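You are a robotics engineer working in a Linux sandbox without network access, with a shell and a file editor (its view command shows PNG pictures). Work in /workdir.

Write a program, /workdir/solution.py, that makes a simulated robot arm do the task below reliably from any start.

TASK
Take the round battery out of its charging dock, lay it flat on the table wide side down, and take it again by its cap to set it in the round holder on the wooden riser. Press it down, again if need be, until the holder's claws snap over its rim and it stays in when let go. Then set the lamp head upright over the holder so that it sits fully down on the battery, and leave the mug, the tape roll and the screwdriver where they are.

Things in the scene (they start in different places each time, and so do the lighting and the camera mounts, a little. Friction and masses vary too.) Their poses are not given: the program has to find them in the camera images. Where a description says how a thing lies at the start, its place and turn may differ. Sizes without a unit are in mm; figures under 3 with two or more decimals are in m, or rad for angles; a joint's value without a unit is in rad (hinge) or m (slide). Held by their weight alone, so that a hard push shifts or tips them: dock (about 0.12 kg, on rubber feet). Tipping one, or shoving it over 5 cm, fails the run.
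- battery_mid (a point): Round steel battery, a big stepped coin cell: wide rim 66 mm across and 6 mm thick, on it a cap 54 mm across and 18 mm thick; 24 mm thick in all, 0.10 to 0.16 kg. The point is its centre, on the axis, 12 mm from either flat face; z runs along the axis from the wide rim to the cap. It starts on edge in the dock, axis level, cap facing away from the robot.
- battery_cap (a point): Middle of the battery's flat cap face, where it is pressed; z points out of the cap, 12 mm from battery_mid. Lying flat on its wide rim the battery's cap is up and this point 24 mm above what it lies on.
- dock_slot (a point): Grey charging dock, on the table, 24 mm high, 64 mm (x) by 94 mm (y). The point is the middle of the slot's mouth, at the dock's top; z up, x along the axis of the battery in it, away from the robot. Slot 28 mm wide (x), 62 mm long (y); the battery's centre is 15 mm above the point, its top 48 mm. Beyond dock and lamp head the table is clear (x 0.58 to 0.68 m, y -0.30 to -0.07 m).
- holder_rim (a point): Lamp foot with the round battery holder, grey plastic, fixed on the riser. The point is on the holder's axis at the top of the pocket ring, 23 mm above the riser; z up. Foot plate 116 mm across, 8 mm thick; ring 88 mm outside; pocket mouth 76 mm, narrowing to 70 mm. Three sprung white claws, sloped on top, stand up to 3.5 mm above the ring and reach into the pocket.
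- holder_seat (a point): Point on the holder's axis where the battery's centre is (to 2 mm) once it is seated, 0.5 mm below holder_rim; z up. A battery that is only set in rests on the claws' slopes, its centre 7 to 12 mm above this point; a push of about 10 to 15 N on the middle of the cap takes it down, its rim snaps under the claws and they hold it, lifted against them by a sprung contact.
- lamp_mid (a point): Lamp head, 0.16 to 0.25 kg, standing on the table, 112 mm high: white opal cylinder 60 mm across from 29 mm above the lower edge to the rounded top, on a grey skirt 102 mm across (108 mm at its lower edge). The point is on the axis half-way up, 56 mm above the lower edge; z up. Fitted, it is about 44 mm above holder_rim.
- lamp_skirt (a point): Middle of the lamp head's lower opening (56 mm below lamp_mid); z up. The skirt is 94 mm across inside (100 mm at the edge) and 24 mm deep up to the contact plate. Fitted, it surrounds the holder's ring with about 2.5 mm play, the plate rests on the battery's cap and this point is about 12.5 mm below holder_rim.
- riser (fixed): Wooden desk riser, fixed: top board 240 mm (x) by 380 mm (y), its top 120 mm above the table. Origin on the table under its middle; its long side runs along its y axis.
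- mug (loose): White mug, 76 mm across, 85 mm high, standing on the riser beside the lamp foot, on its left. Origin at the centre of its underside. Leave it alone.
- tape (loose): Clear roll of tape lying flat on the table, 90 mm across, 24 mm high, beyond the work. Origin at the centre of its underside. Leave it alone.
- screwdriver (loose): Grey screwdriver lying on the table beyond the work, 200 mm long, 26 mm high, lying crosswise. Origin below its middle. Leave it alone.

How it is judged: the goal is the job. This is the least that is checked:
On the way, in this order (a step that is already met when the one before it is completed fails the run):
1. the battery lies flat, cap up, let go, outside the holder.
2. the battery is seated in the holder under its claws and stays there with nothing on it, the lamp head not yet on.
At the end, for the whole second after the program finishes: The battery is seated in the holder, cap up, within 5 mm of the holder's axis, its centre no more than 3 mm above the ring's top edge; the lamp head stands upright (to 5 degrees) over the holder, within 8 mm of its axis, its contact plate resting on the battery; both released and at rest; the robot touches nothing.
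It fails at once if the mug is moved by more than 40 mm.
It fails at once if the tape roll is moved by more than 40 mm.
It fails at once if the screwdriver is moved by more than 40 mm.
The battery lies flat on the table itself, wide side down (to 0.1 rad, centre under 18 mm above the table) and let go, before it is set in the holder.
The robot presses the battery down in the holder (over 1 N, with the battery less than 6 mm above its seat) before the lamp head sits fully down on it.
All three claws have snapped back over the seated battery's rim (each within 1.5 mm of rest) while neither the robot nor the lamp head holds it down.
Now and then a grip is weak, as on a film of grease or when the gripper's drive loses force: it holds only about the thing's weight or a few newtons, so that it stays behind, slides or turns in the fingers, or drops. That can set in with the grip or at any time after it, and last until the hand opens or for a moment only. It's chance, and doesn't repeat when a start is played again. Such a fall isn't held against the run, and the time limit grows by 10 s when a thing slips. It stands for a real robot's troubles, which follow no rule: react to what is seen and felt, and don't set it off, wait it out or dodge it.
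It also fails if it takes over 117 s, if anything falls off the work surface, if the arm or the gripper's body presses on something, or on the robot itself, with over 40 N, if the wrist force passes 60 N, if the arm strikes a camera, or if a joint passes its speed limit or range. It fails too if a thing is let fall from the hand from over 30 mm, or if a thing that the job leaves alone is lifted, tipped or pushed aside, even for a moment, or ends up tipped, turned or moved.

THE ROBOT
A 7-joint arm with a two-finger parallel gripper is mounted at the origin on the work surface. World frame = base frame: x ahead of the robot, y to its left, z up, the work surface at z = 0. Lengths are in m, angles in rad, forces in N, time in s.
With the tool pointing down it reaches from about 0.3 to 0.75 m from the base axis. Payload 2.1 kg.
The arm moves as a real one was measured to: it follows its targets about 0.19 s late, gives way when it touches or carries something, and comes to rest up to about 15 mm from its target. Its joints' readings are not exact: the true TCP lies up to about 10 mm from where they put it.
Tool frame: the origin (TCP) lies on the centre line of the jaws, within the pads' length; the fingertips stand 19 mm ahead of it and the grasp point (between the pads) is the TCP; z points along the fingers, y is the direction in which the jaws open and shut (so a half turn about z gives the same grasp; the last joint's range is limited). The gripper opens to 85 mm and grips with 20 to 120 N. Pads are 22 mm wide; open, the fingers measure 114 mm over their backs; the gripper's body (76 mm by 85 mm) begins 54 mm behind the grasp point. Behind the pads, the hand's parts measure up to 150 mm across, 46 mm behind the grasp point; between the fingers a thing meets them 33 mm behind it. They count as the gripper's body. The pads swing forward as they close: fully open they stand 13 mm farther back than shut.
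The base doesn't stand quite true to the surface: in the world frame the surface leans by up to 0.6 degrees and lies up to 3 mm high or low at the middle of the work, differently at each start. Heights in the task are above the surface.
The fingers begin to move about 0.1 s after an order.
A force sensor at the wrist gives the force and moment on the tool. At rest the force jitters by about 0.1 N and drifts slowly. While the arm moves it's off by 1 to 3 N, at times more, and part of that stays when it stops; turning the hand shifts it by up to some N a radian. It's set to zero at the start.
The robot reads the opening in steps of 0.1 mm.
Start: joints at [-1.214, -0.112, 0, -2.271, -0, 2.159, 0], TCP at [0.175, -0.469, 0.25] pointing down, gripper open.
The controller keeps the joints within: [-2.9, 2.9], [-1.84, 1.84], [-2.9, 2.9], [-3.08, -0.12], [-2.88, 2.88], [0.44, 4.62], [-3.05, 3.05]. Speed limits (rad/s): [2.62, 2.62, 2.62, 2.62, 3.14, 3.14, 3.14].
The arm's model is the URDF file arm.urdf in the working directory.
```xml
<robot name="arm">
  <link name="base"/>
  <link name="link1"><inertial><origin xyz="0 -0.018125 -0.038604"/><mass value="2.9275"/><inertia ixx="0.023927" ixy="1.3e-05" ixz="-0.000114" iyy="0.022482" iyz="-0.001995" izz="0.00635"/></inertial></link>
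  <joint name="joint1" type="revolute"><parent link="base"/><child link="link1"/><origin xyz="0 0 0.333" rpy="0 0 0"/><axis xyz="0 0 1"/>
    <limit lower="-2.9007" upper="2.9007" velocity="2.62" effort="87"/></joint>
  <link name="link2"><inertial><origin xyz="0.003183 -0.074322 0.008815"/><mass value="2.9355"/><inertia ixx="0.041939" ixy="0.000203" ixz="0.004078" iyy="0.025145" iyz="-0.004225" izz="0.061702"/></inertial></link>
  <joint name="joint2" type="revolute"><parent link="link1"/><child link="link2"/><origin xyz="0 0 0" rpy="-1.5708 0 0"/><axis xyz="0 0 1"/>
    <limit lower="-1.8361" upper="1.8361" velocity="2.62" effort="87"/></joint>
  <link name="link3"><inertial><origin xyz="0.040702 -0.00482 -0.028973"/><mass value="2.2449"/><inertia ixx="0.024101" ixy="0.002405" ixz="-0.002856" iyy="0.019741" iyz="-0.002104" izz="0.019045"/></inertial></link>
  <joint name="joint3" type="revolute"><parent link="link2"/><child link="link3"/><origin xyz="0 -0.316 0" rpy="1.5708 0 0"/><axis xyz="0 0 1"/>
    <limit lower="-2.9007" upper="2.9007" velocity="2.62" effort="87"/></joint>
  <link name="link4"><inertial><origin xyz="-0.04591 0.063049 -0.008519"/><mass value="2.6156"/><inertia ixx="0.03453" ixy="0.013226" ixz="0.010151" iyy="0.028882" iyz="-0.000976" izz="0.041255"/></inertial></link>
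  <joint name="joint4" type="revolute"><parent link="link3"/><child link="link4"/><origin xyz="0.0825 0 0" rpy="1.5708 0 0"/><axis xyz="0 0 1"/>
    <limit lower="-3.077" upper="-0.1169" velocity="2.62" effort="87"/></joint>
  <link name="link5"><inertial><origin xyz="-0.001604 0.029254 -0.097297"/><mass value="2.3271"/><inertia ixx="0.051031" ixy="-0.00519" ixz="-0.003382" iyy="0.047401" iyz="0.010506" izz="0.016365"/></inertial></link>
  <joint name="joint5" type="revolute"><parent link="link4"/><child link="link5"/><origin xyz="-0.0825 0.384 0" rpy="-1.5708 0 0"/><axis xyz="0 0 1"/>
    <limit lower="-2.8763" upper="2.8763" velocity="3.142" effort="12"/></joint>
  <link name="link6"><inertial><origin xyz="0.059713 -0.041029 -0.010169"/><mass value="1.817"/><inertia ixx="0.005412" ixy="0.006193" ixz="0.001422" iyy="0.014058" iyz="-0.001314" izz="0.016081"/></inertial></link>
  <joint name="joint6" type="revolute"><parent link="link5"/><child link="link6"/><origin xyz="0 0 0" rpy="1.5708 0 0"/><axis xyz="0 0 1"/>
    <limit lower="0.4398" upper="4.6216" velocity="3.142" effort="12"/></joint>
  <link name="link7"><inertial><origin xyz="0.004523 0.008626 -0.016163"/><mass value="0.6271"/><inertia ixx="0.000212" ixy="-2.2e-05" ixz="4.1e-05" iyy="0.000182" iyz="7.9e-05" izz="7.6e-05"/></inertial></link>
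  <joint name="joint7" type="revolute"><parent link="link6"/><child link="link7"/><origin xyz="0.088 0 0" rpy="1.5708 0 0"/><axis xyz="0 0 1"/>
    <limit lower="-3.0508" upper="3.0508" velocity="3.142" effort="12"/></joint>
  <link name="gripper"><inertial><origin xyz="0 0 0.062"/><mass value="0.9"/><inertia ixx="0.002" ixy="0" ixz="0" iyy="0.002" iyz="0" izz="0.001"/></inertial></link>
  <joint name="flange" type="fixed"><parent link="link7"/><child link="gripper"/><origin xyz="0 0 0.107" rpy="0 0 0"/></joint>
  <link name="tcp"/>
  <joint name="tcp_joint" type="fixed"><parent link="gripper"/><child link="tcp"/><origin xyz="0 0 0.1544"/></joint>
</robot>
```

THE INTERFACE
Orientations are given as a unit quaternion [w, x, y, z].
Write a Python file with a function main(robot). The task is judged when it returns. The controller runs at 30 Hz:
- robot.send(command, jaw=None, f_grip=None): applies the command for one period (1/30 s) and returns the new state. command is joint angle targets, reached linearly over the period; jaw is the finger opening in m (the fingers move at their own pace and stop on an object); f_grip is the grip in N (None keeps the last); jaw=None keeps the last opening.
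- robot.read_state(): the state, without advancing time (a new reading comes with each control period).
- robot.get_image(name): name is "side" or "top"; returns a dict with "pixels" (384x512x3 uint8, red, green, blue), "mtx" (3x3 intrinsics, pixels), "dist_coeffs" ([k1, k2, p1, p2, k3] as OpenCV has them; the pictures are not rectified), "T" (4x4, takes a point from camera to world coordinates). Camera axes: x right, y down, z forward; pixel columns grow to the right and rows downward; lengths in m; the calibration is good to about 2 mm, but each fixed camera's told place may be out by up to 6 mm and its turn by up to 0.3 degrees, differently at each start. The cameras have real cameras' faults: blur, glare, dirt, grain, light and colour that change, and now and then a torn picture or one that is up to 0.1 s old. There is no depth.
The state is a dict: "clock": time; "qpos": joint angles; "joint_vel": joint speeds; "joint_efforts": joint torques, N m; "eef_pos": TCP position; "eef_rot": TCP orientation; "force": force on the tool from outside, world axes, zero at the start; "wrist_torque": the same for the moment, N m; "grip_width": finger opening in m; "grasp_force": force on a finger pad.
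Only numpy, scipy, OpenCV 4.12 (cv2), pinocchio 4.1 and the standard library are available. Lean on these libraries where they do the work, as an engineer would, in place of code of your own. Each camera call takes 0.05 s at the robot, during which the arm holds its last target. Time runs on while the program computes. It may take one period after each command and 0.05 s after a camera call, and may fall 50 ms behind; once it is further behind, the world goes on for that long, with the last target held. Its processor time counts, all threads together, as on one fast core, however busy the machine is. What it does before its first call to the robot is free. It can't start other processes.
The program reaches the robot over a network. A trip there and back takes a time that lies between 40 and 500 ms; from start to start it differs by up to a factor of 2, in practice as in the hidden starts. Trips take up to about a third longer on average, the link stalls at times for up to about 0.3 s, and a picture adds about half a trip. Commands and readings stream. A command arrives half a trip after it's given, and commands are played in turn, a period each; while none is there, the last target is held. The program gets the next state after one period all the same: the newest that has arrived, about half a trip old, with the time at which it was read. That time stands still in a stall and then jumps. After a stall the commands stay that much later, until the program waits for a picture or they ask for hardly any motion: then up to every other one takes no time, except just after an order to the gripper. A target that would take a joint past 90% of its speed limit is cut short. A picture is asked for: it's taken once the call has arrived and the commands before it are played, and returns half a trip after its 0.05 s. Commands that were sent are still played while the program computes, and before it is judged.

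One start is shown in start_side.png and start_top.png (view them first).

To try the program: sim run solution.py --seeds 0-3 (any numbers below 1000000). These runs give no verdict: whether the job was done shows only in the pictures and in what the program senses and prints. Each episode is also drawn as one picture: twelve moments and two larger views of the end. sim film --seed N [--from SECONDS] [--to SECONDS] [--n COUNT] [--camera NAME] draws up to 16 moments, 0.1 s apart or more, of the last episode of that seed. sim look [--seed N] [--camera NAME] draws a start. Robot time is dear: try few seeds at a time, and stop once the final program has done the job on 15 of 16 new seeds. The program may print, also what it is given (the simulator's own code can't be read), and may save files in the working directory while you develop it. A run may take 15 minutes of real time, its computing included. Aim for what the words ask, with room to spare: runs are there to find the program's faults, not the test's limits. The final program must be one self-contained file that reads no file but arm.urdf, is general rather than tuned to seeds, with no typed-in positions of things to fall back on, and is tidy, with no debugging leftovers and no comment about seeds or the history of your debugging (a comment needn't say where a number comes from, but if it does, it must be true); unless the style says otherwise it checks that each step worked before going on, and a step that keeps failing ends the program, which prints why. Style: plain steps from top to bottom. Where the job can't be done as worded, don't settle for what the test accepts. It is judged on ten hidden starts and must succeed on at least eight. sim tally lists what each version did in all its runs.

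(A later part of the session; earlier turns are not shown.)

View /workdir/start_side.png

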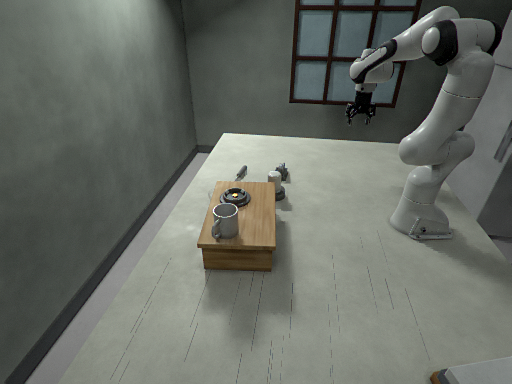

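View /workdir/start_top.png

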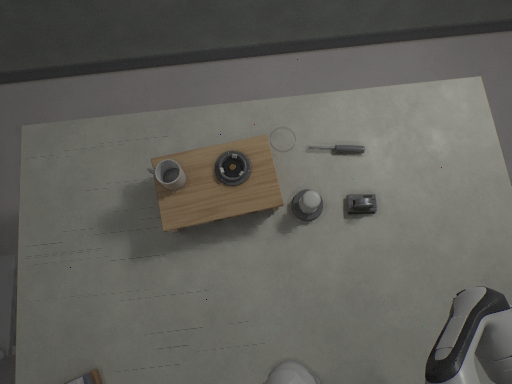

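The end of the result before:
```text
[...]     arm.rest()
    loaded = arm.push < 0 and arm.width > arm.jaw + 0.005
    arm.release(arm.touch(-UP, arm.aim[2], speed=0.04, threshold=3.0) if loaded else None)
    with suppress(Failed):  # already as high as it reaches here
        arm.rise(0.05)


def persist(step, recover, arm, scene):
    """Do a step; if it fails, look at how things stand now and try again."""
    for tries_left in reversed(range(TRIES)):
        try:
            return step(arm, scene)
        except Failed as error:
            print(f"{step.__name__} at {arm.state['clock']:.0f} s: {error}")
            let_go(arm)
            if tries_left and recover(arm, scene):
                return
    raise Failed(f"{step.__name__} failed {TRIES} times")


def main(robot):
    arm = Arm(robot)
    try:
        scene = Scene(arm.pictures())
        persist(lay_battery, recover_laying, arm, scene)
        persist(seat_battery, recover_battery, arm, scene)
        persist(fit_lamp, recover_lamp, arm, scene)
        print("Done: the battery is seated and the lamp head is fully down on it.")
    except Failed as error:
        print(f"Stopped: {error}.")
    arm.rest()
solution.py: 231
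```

```bash
cd /workdir; PYTHONPATH=dev python3 - <<'E'
from ed import edit
edit(
(("def centre_and_grip","def take_battery"),'''def squeeze(arm, point, yaw, radius, what):
    """Squeeze a round thing gently and let go. Returns `point` moved to where the jaws came to rest, and
    whether the pads met the full diameter rather than a chord with their edges."""
    arm.line(point, hand(yaw))
    arm.settle(0.003)
    arm.fingers(2 * radius - 0.02, GENTLE_FORCE)
    if not arm.holds(radius):
        raise Failed(f"the fingers do not find {what} (opening {1000 * arm.width:.0f} mm)")
    across = heading(yaw + np.pi / 2)
    point, full = point + ((arm.point - point) @ across) * across, arm.width > 2 * radius - 0.002
    arm.release()
    return point, full


def centre_and_grip(arm, point, yaws, radius, what):
    """Squeeze a round thing at one yaw and grip it at the other, which centres it both ways.
    Returns where its axis is in the tool's frame."""
    point, full = squeeze(arm, point, yaws[0], radius, what)
    if not full:
        point, _ = squeeze(arm, point, yaws[1], radius, what)
        point, _ = squeeze(arm, point, yaws[0], radius, what)
    arm.line(point, hand(yaws[1]))
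    arm.settle(0.003)
    if not arm.grip(radius):
        raise Failed(f"the fingers do not hold {what} (opening {1000 * arm.width:.0f} mm)")
    return np.array([(point - arm.point) @ heading(yaws[1]), 0, 0])


'''),
("PRESS_FORCE + 4 * attempt","PRESS_FORCE + 2 * attempt"),
("and spring_back < 0.002:\n            return\n","""and spring_back < 0.002:
            print(f"The battery is seated: its cap stays {1000 * height:.1f} mm over the riser, "
                  f"{1000 * spring_back:.1f} mm higher than when pressed.")
            scene.axis[2] += height - SEATED_CAP  # the lamp head's height is judged from the cap
            return
"""),
("abs(height - top) > 0.004:","abs(height - top) > 0.002:"),
('mm off its place")\n','mm off its place")\n    print(f"The lamp head is down on the battery: its top is {1000 * (height - top):+.1f} mm from where it should be.")\n'),
("""            scene.offset += miss
""","""            scene.offset += miss
        print("The battery lies flat on the table.")
"""),
('print("Done: the battery is seated and the lamp head is fully down on it.")','print("Done.")'),
('''        self.mug = require(view.find(mug_edges, around(self.riser.point + [0, 0.13, 0], 0.12), RISER_HEIGHT), "mug").point
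''','''        left_end = around(self.riser.point + [0, 0.13, 0], 0.12)
        self.mug = require(view.find(mug_edges, left_end, RISER_HEIGHT), "mug").point
'''),
("The constants are fitted to the joint torques that the arm reports.","The constants are close to fits to the joint torques that the arm reports."),
("the pads swing on links about 57 mm long.","the pads swing on an arc, 13 mm back when open."),
("def seat_battery(arm, scene):\n",'def seat_battery(arm, scene):\n    """Take the flat battery, set it in the holder and press it home."""\n'),
("WORK_AREA[1] - 0.01 - points[:, 0], 0.026)]  # tape and screwdriver","CLUTTER_FROM - points[:, 0], CLUTTER_HEIGHT)]"),
("RISER_AREA = (0.36, 0.78, -0.06, 0.46)\n","RISER_AREA = (0.36, 0.78, -0.06, 0.46)\nCLUTTER_FROM, CLUTTER_HEIGHT = 0.67, 0.026  # the arm keeps off the table beyond this x: tape and screwdriver\n"),
("# Parts of the table, as","# Where the camera searches, as"),
)
E
awk 'length>120{print FILENAME": "FNR}' solution.py; python3 dev/mc.py 5 10; time sim run solution.py --seeds 1000-1007 | sed 's/(forces.*limit)//' | grep -v printed
```

```text
Counter({'ok': 10})
seed 1000: ran (70.5 s, 0.45 s of it while the program computed)
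  peaks : {'wrist_N': 21.58, 'joint_speed': 0.58}
    The battery lies flat on the table.
    The battery is seated: its cap stays 33.4 mm over the riser, 1.2 mm higher than when pressed.
    The lamp head is down on the battery: its top is +0.1 mm from where it should be.
    Done.
seed 1001: ran (70.53 s, 0.34 s of it while the program computed)
  peaks : {'wrist_N': 22.14, 'joint_speed': 0.59}
    The battery lies flat on the table.
    The battery is seated: its cap stays 33.7 mm over the riser, 0.8 mm higher than when pressed.
    The lamp head is down on the battery: its top is +0.3 mm from where it should be.
    Done.
seed 1002: ran (71.21 s, 0.43 s of it while the program computed)
  peaks : {'wrist_N': 21.69, 'joint_speed': 0.64}
    The battery lies flat on the table.
    The battery is seated: its cap stays 33.2 mm over the riser, 1.0 mm higher than when pressed.
    The lamp head is down on the battery: its top is +0.1 mm from where it should be.
    Done.
seed 1003: ran (71.25 s, 0.42 s of it while the program computed)
  peaks : {'wrist_N': 22.0, 'joint_speed': 0.64}
    The battery lies flat on the table.
    The battery is seated: its cap stays 34.2 mm over the riser, 1.2 mm higher than when pressed.
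    The lamp head is down on the battery: its top is -0.1 mm from where it should be.
    Done.
seed 1004: ran (74.4 s, 0.38 s of it while the program computed)
  peaks : {'wrist_N': 22.16, 'joint_speed': 0.62}
    The battery lies flat on the table.
    The battery is seated: its cap stays 34.4 mm over the riser, 1.1 mm higher than when pressed.
    The lamp head is down on the battery: its top is +0.1 mm from where it should be.
    Done.
seed 1005: ran (72.46 s, 0.43 s of it while the program computed)
  peaks : {'wrist_N': 22.3, 'joint_speed': 0.61}
    The battery lies flat on the table.
    The battery is seated: its cap stays 34.1 mm over the riser, 0.9 mm higher than when pressed.
    The lamp head is down on the battery: its top is +0.3 mm from where it should be.
    Done.
seed 1006: ran (73.61 s, 0.44 s of it while the program computed)
  peaks : {'wrist_N': 22.46, 'joint_speed': 0.59}
    The battery lies flat on the table.
    The battery is seated: its cap stays 34.4 mm over the riser, 0.9 mm higher than when pressed.
    The lamp head is down on the battery: its top is +0.3 mm from where it should be.
    Done.
seed 1007: ran (76.65 s, 0.56 s of it while the program computed)
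  peaks : {'wrist_N': 21.91, 'joint_speed': 0.65}
    The battery lies flat on the table.
    The battery is seated: its cap stays 33.9 mm over the riser, 1.3 mm higher than when pressed.
    The lamp head is down on the battery: its top is -0.0 mm from where it should be.
    Done.
seed 1000 drawn, picture: /workdir/pics/film_56_1000.png
seed 1001 drawn, picture: /workdir/pics/film_56_1001.png
seed 1002 drawn, picture: /workdir/pics/film_56_1002.png
seed 1003 drawn, picture: /workdir/pics/film_56_1003.png
seed 1004 drawn, picture: /workdir/pics/film_56_1004.png
seed 1005 drawn, picture: /workdir/pics/film_56_1005.png
seed 1006 drawn, picture: /workdir/pics/film_56_1006.png
seed 1007 drawn, picture: /workdir/pics/film_56_1007.png
8 run

real	3m54.278s
user	0m0.026s
sys	0m0.013s
```

```bash
cd /workdir; sim run solution.py --seeds 1008-1015 | sed 's/(forces.*limit)//' | grep -v -e printed -e drawn
python3 - <<'E'
import cv2,glob,numpy as np
A=[];B=[]
for s in range(1000,1016):
    im=cv2.imread(sorted(glob.glob('pics/film_*_%d.png'%s))[-1])
    A.append(cv2.putText(im[675+110:675+330,90:540].copy(),str(s),(4,16),0,.5,(0,255,255)))
    B.append(cv2.resize(im[675+150:675+330,600+200:600+400],None,fx=2.25,fy=2.25,interpolation=cv2.INTER_CUBIC))
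cv2.imwrite('pics/a.png',np.vstack([np.hstack(A[i:i+4]) for i in range(0,16,4)]))
cv2.imwrite('pics/b.png',np.vstack([np.hstack(B[i:i+4]) for i in range(0,16,4)]))
E
```

View /workdir/pics/a.png

View /workdir/pics/b.png

```text
seed 1008: ran (75.28 s, 0.51 s of it while the program computed)
  peaks : {'wrist_N': 22.26, 'joint_speed': 0.62}
    The battery lies flat on the table.
    The battery is seated: its cap stays 34.7 mm over the riser, 1.2 mm higher than when pressed.
    The lamp head is down on the battery: its top is -0.0 mm from where it should be.
    Done.
seed 1009: ran (68.92 s, 0.58 s of it while the program computed)
  peaks : {'wrist_N': 22.05, 'joint_speed': 0.63}
    The battery lies flat on the table.
    The battery is seated: its cap stays 34.6 mm over the riser, 1.4 mm higher than when pressed.
    The lamp head is down on the battery: its top is -0.2 mm from where it should be.
    Done.
seed 1010: ran (71.57 s, 0.36 s of it while the program computed)
  peaks : {'wrist_N': 22.01, 'joint_speed': 0.59}
    The battery lies flat on the table.
    The battery is seated: its cap stays 34.2 mm over the riser, 1.2 mm higher than when pressed.
    The lamp head is down on the battery: its top is +0.0 mm from where it should be.
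    Done.
seed 1011: ran (75.56 s, 0.85 s of it while the program computed)
  peaks : {'wrist_N': 22.36, 'joint_speed': 0.56}
    The battery lies flat on the table.
    The battery is seated: its cap stays 34.2 mm over the riser, 1.1 mm higher than when pressed.
    The lamp head is down on the battery: its top is +0.1 mm from where it should be.
    Done.
seed 1012: ran (78.55 s, 0.56 s of it while the program computed)
  peaks : {'wrist_N': 15.35, 'joint_speed': 0.59}
    The battery lies flat on the table.
    The battery is seated: its cap stays 34.0 mm over the riser, 1.1 mm higher than when pressed.
    The lamp head is down on the battery: its top is -0.2 mm from where it should be.
    Done.
seed 1013: ran (71.83 s, 0.38 s of it while the program computed)
  peaks : {'wrist_N': 22.16, 'joint_speed': 0.61}
    The battery lies flat on the table.
    The battery is seated: its cap stays 34.2 mm over the riser, 1.5 mm higher than when pressed.
    The lamp head is down on the battery: its top is -0.3 mm from where it should be.
    Done.
seed 1014: ran (76.88 s, 0.5 s of it while the program computed)
  peaks : {'wrist_N': 22.07, 'joint_speed': 0.58}
    The battery lies flat on the table.
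    The battery is seated: its cap stays 34.4 mm over the riser, 1.3 mm higher than when pressed.
    The lamp head is down on the battery: its top is -0.1 mm from where it should be.
    Done.
seed 1015: ran (73.74 s, 0.44 s of it while the program computed)
  peaks : {'wrist_N': 22.41, 'joint_speed': 0.61}
    The battery lies flat on the table.
    The battery is seated: its cap stays 34.0 mm over the riser, 0.8 mm higher than when pressed.
    The lamp head is down on the battery: its top is +0.4 mm from where it should be.
    Done.
8 run
```

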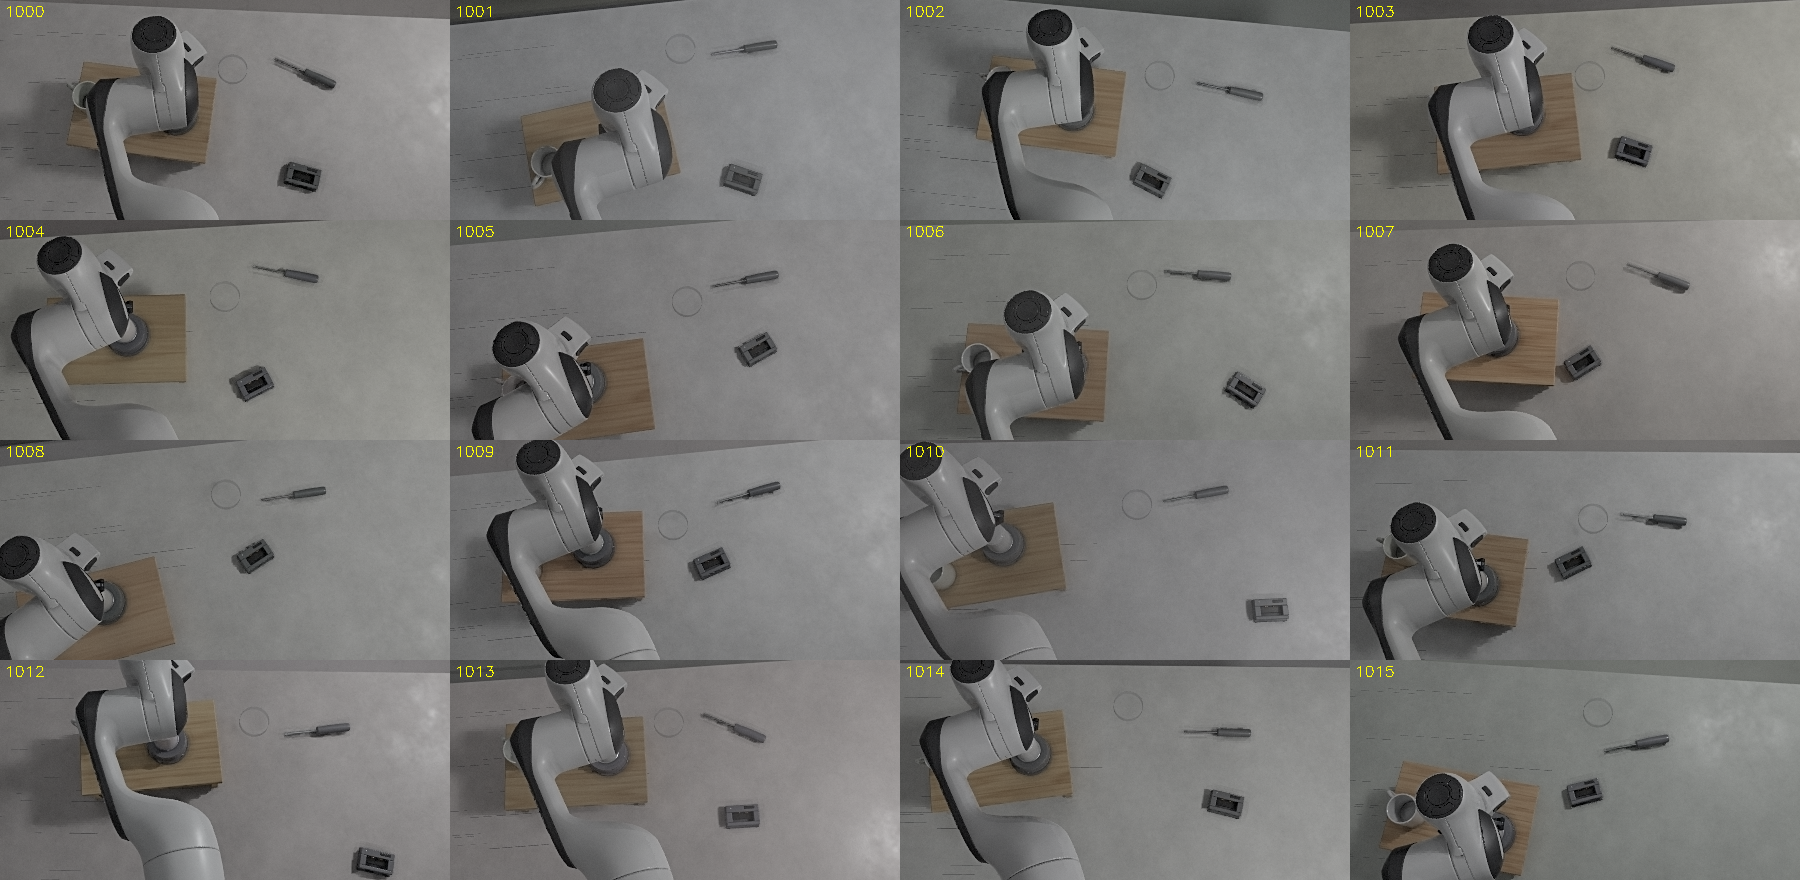

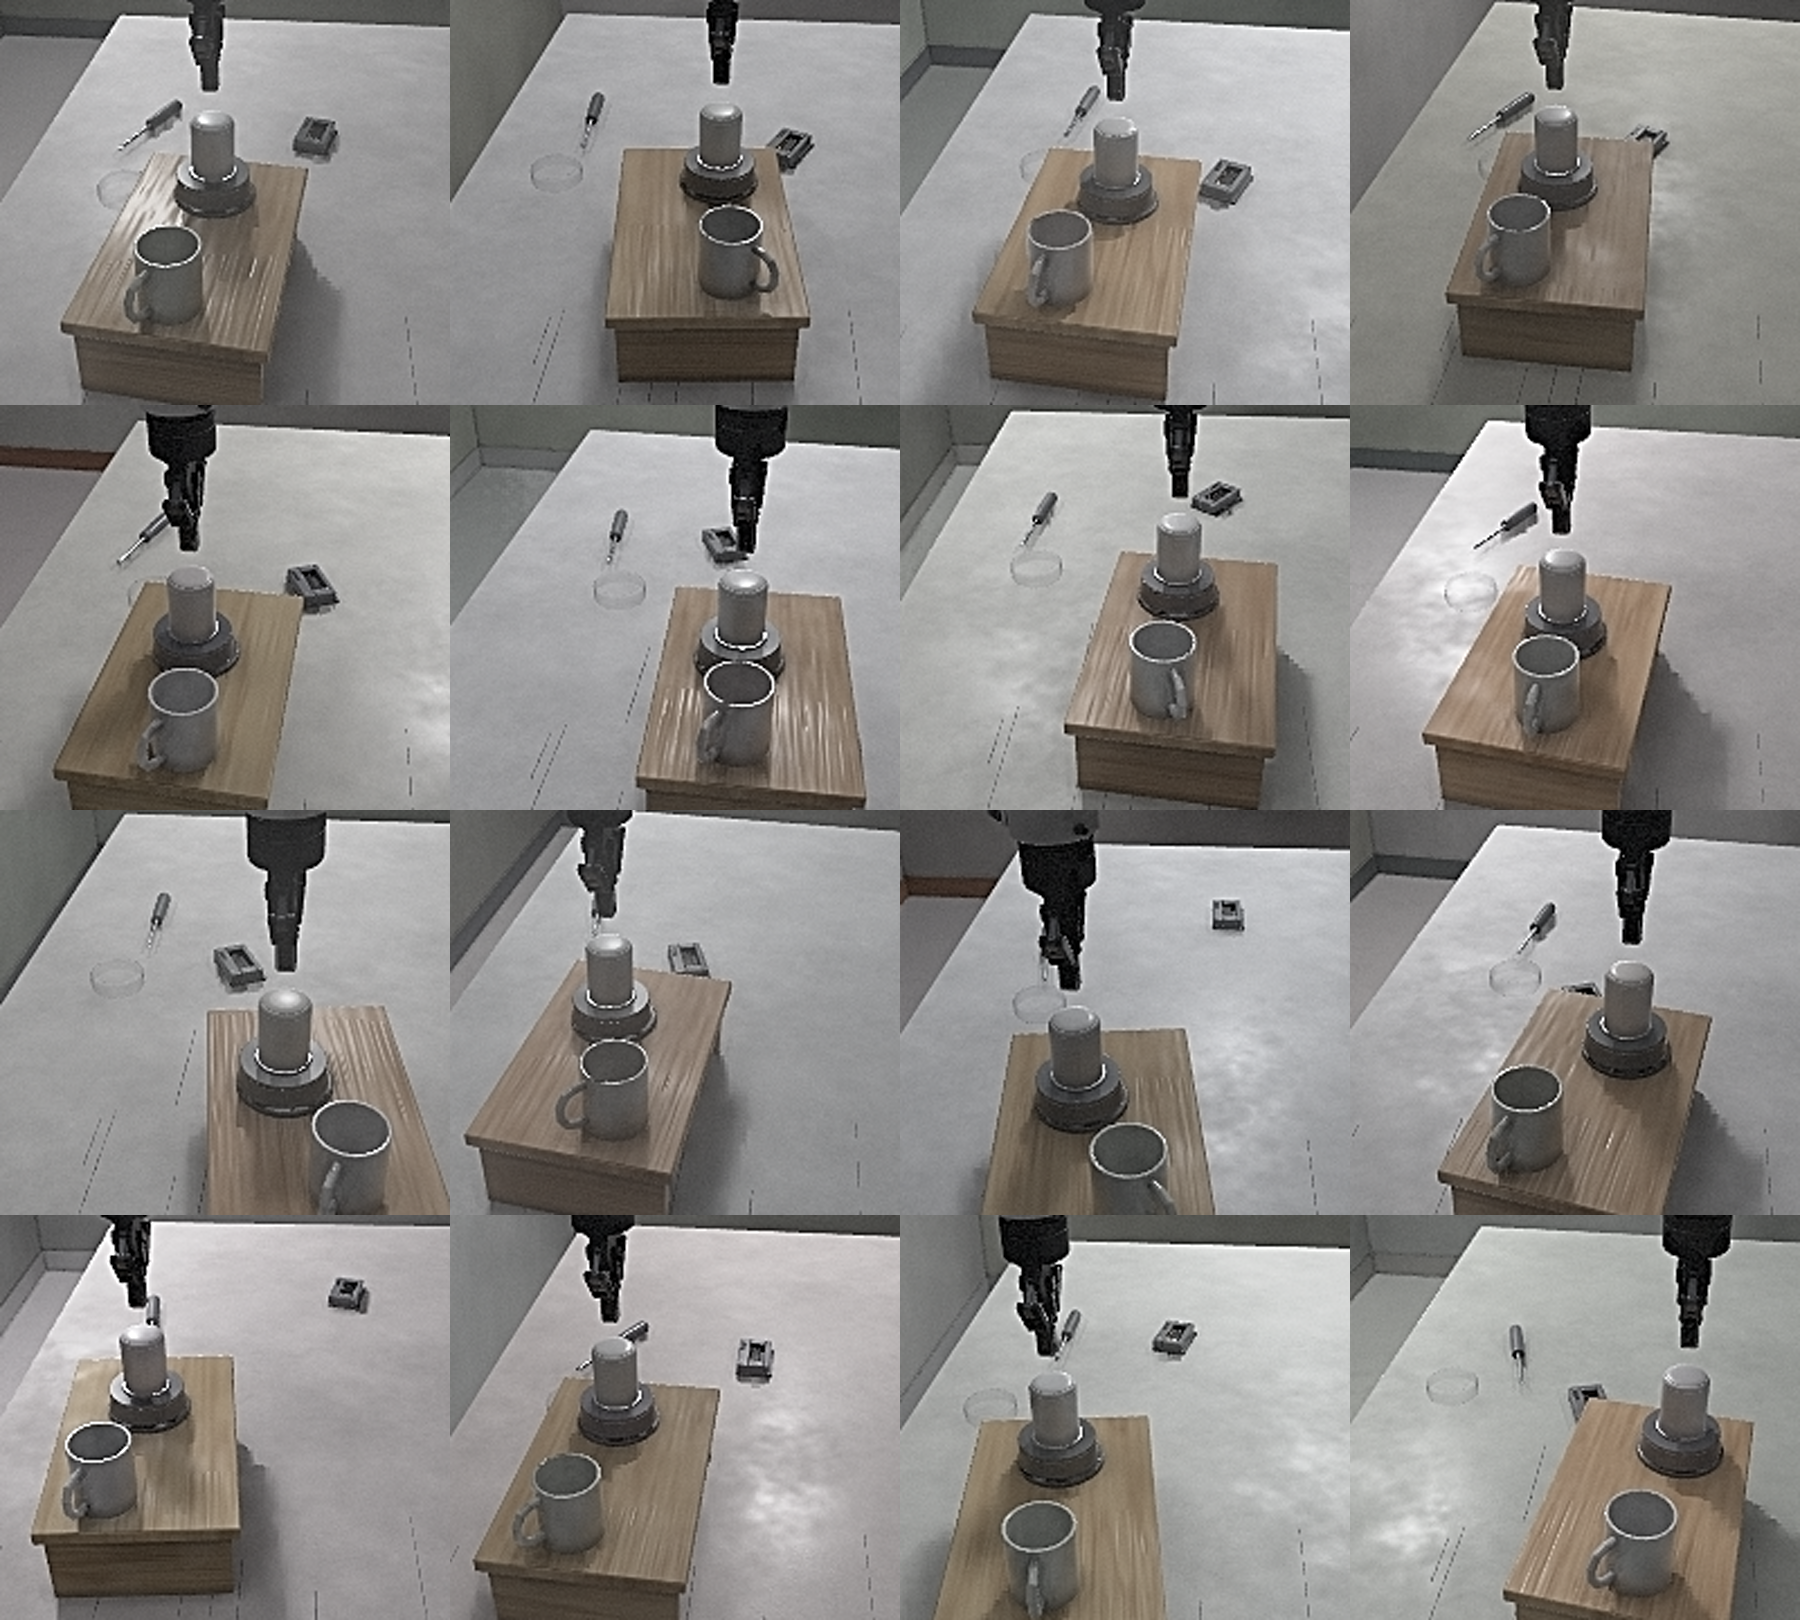

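```bash
cd /workdir; cat > dev/last.py <<'E'
from tv import *
for f in sorted(glob.glob('data/log_*.pkl')):
    L,I=pickle.load(open(f,'rb'));a=[i[2] for i in I[:3]];b=[i[2] for i in I[-3:]];s=Scene(a);v=View(b)
    d=v.find(dock_edges,around(s.dock.point,.03),0,s.dock.yaw+np.array([-.15,0,.15]));m=v.find(mug_edges,around(s.mug,.02),.12)
    print(f[9:-4],'dock %.1f mug %.1f'%(1e3*from_axis(d.point,s.dock.point),1e3*from_axis(m.point,s.mug)),end=' | ')
    if '25' in f:cv2.imwrite('pics/a.png',np.hstack([crop(x,holder_edges,s.holder,0,20,14,False) for x in (a,b)]))
E
python3 dev/last.py; echo; sim tally solution.py; grep -n -i -e seed -e debug -e 'open(' -e 'print(' solution.py; wc -l solution.py
```

View /workdir/pics/a.png

```text
10 dock 5.8 mug 0.2 | 11 dock 6.0 mug 0.1 | 12 dock 9.5 mug 0.3 | 13 dock 6.2 mug 0.0 | 14 dock 4.1 mug 0.3 | 15 dock 7.9 mug 0.1 | 16 dock 3.6 mug 0.4 | 17 dock 3.9 mug 0.4 | 18 dock 1.8 mug 0.4 | 19 dock 28.1 mug 0.1 | 20 dock 4.1 mug 0.2 | 21 dock 3.1 mug 0.2 | 22 dock 1.4 mug 0.1 | 23 dock 13.9 mug 0.1 | 24 dock 19.8 mug 0.0 | 25 dock 1.6 mug 0.3 | 7 dock 2.1 mug 0.2 | 8 dock 1.0 mug 0.2 | 9 dock 4.6 mug 0.2 | 
versions 1-5: 28 runs
version 6, dev/logged.py: 2 runs, on seeds 7-8; peak wrist force 25 N, highest fall 0 mm, largest shift of a thing to be left alone 2 mm
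version 7, dev/logged.py: 2 runs, on seeds 9-10; peak wrist force 22 N, highest fall 1 mm, largest shift of a thing to be left alone 5 mm
version 8, dev/logged.py: 8 runs, on seeds 11-18; peak wrist force 22 N, highest fall 1 mm, largest shift of a thing to be left alone 9 mm
version 9, dev/inj_22.py: 1 runs, on seeds 22; peak wrist force 11 N, highest fall 24 mm, largest shift of a thing to be left alone 0 mm
version 10, dev/inj_21.py: 1 runs, on seeds 21; peak wrist force 22 N, highest fall 5 mm, largest shift of a thing to be left alone 3 mm
version 11, dev/inj_20.py: 1 runs, on seeds 20; peak wrist force 22 N, highest fall 9 mm, largest shift of a thing to be left alone 3 mm
version 12, dev/inj_19.py: 1 runs, on seeds 19; peak wrist force 22 N, highest fall 0 mm, largest shift of a thing to be left alone 33 mm
version 13, dev/inj_23.py: 1 runs, on seeds 23; peak wrist force 18 N, highest fall 24 mm, largest shift of a thing to be left alone 1 mm
version 14, dev/inj_22.py: 1 runs, on seeds 22; peak wrist force 22 N, highest fall 25 mm, largest shift of a thing to be left alone 0 mm
version 15, dev/inj_25.py: 1 runs, on seeds 25; peak wrist force 22 N, highest fall 161 mm, largest shift of a thing to be left alone 4 mm
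version 16, dev/inj_24.py: 1 runs, on seeds 24; peak wrist force 23 N, highest fall 26 mm, largest shift of a thing to be left alone 21 mm
version 17, solution.py as it stands: 16 runs, on seeds 1000-1015; peak wrist force 22 N, highest fall 1 mm, largest shift of a thing to be left alone 8 mm
746:        print("The battery lies flat on the table.")
890:            print(f"The battery is seated: its cap stays {1000 * height:.1f} mm over the riser, "
946:    print(f"The lamp head is down on the battery: its top is {1000 * (height - top):+.1f} mm from where it should be.")
977:            print(f"{step.__name__} at {arm.state['clock']:.0f} s: {error}")
991:        print("Done.")
993:        print(f"Stopped: {error}.")
994 solution.py
```

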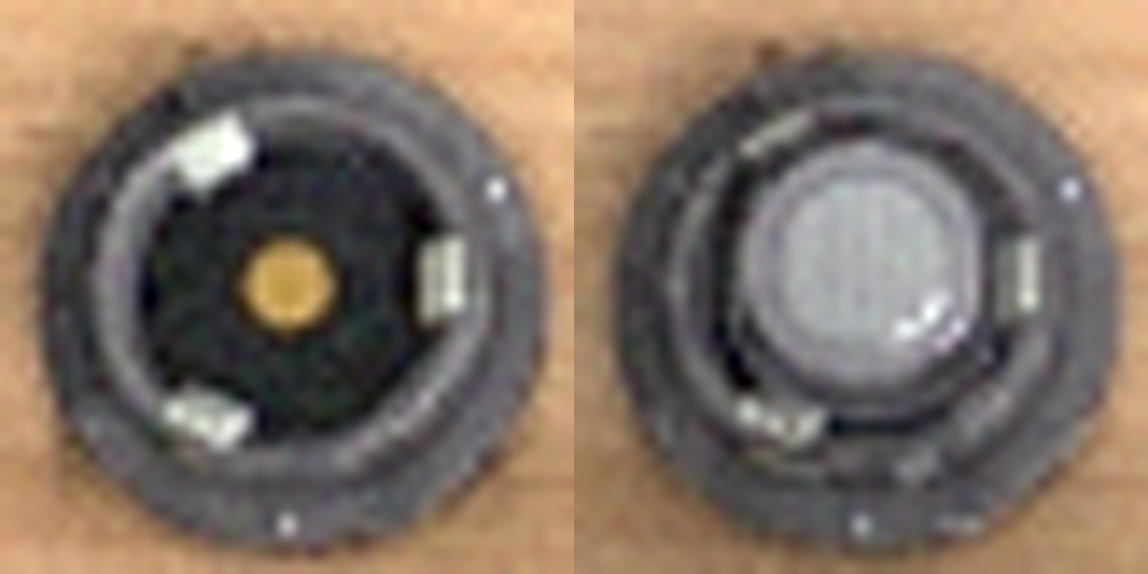

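```bash
cd /workdir; for s in $(seq 1000 1015); do echo $s; done | xargs -P4 -I{} sh -c 'sim look --seed {} --camera top > data/look_{}.txt'; cat data/look_1000.txt; python3 - <<'E'
import cv2,glob,re,numpy as np
A=[]
for s in range(1000,1016):
    a=cv2.imread(re.search(r'/\S+png',open('data/look_%d.txt'%s).read())[0],0);e=cv2.imread(sorted(glob.glob('pics/film_*_%d.png'%s))[-1],0)[675:,:600]
    a=cv2.resize(a,(600,450),interpolation=cv2.INTER_CUBIC);a,e=[x[120:350,260:540].astype(np.float32) for x in (a,e)];a,e=[(x/np.median(x)*160).clip(0,255).astype(np.uint8) for x in (a,e)]
    A.append(cv2.resize(np.dstack([e,e,a]),None,fx=1.6,fy=1.6,interpolation=cv2.INTER_CUBIC))
cv2.imwrite('pics/a.png',np.vstack([np.hstack(A[i:i+4]) for i in range(0,16,4)]))
E
```

View /workdir/pics/a.png

```text
picture: /workdir/pics/look_2.png
```

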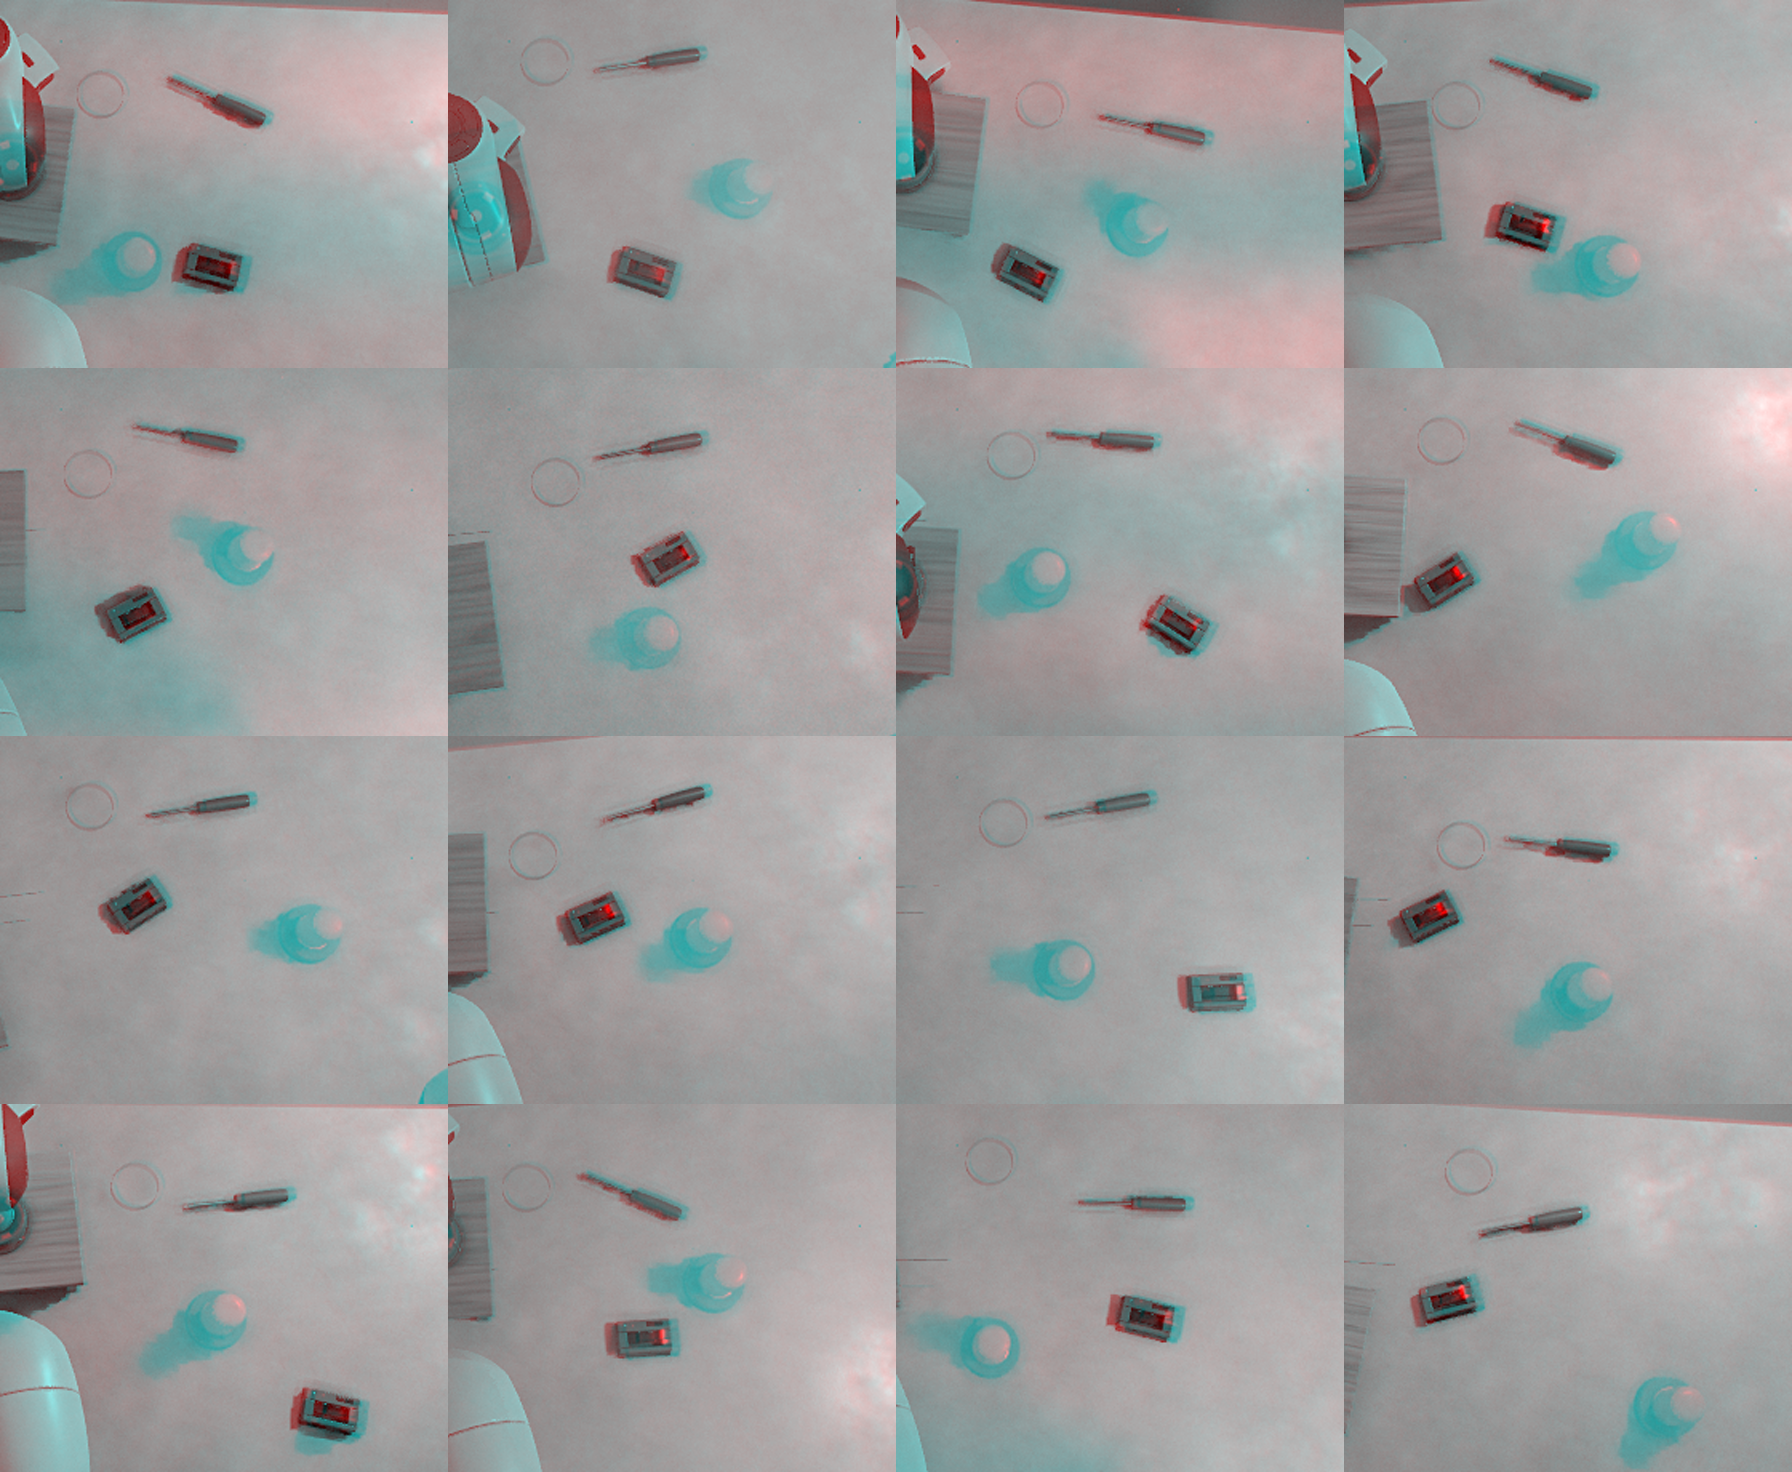

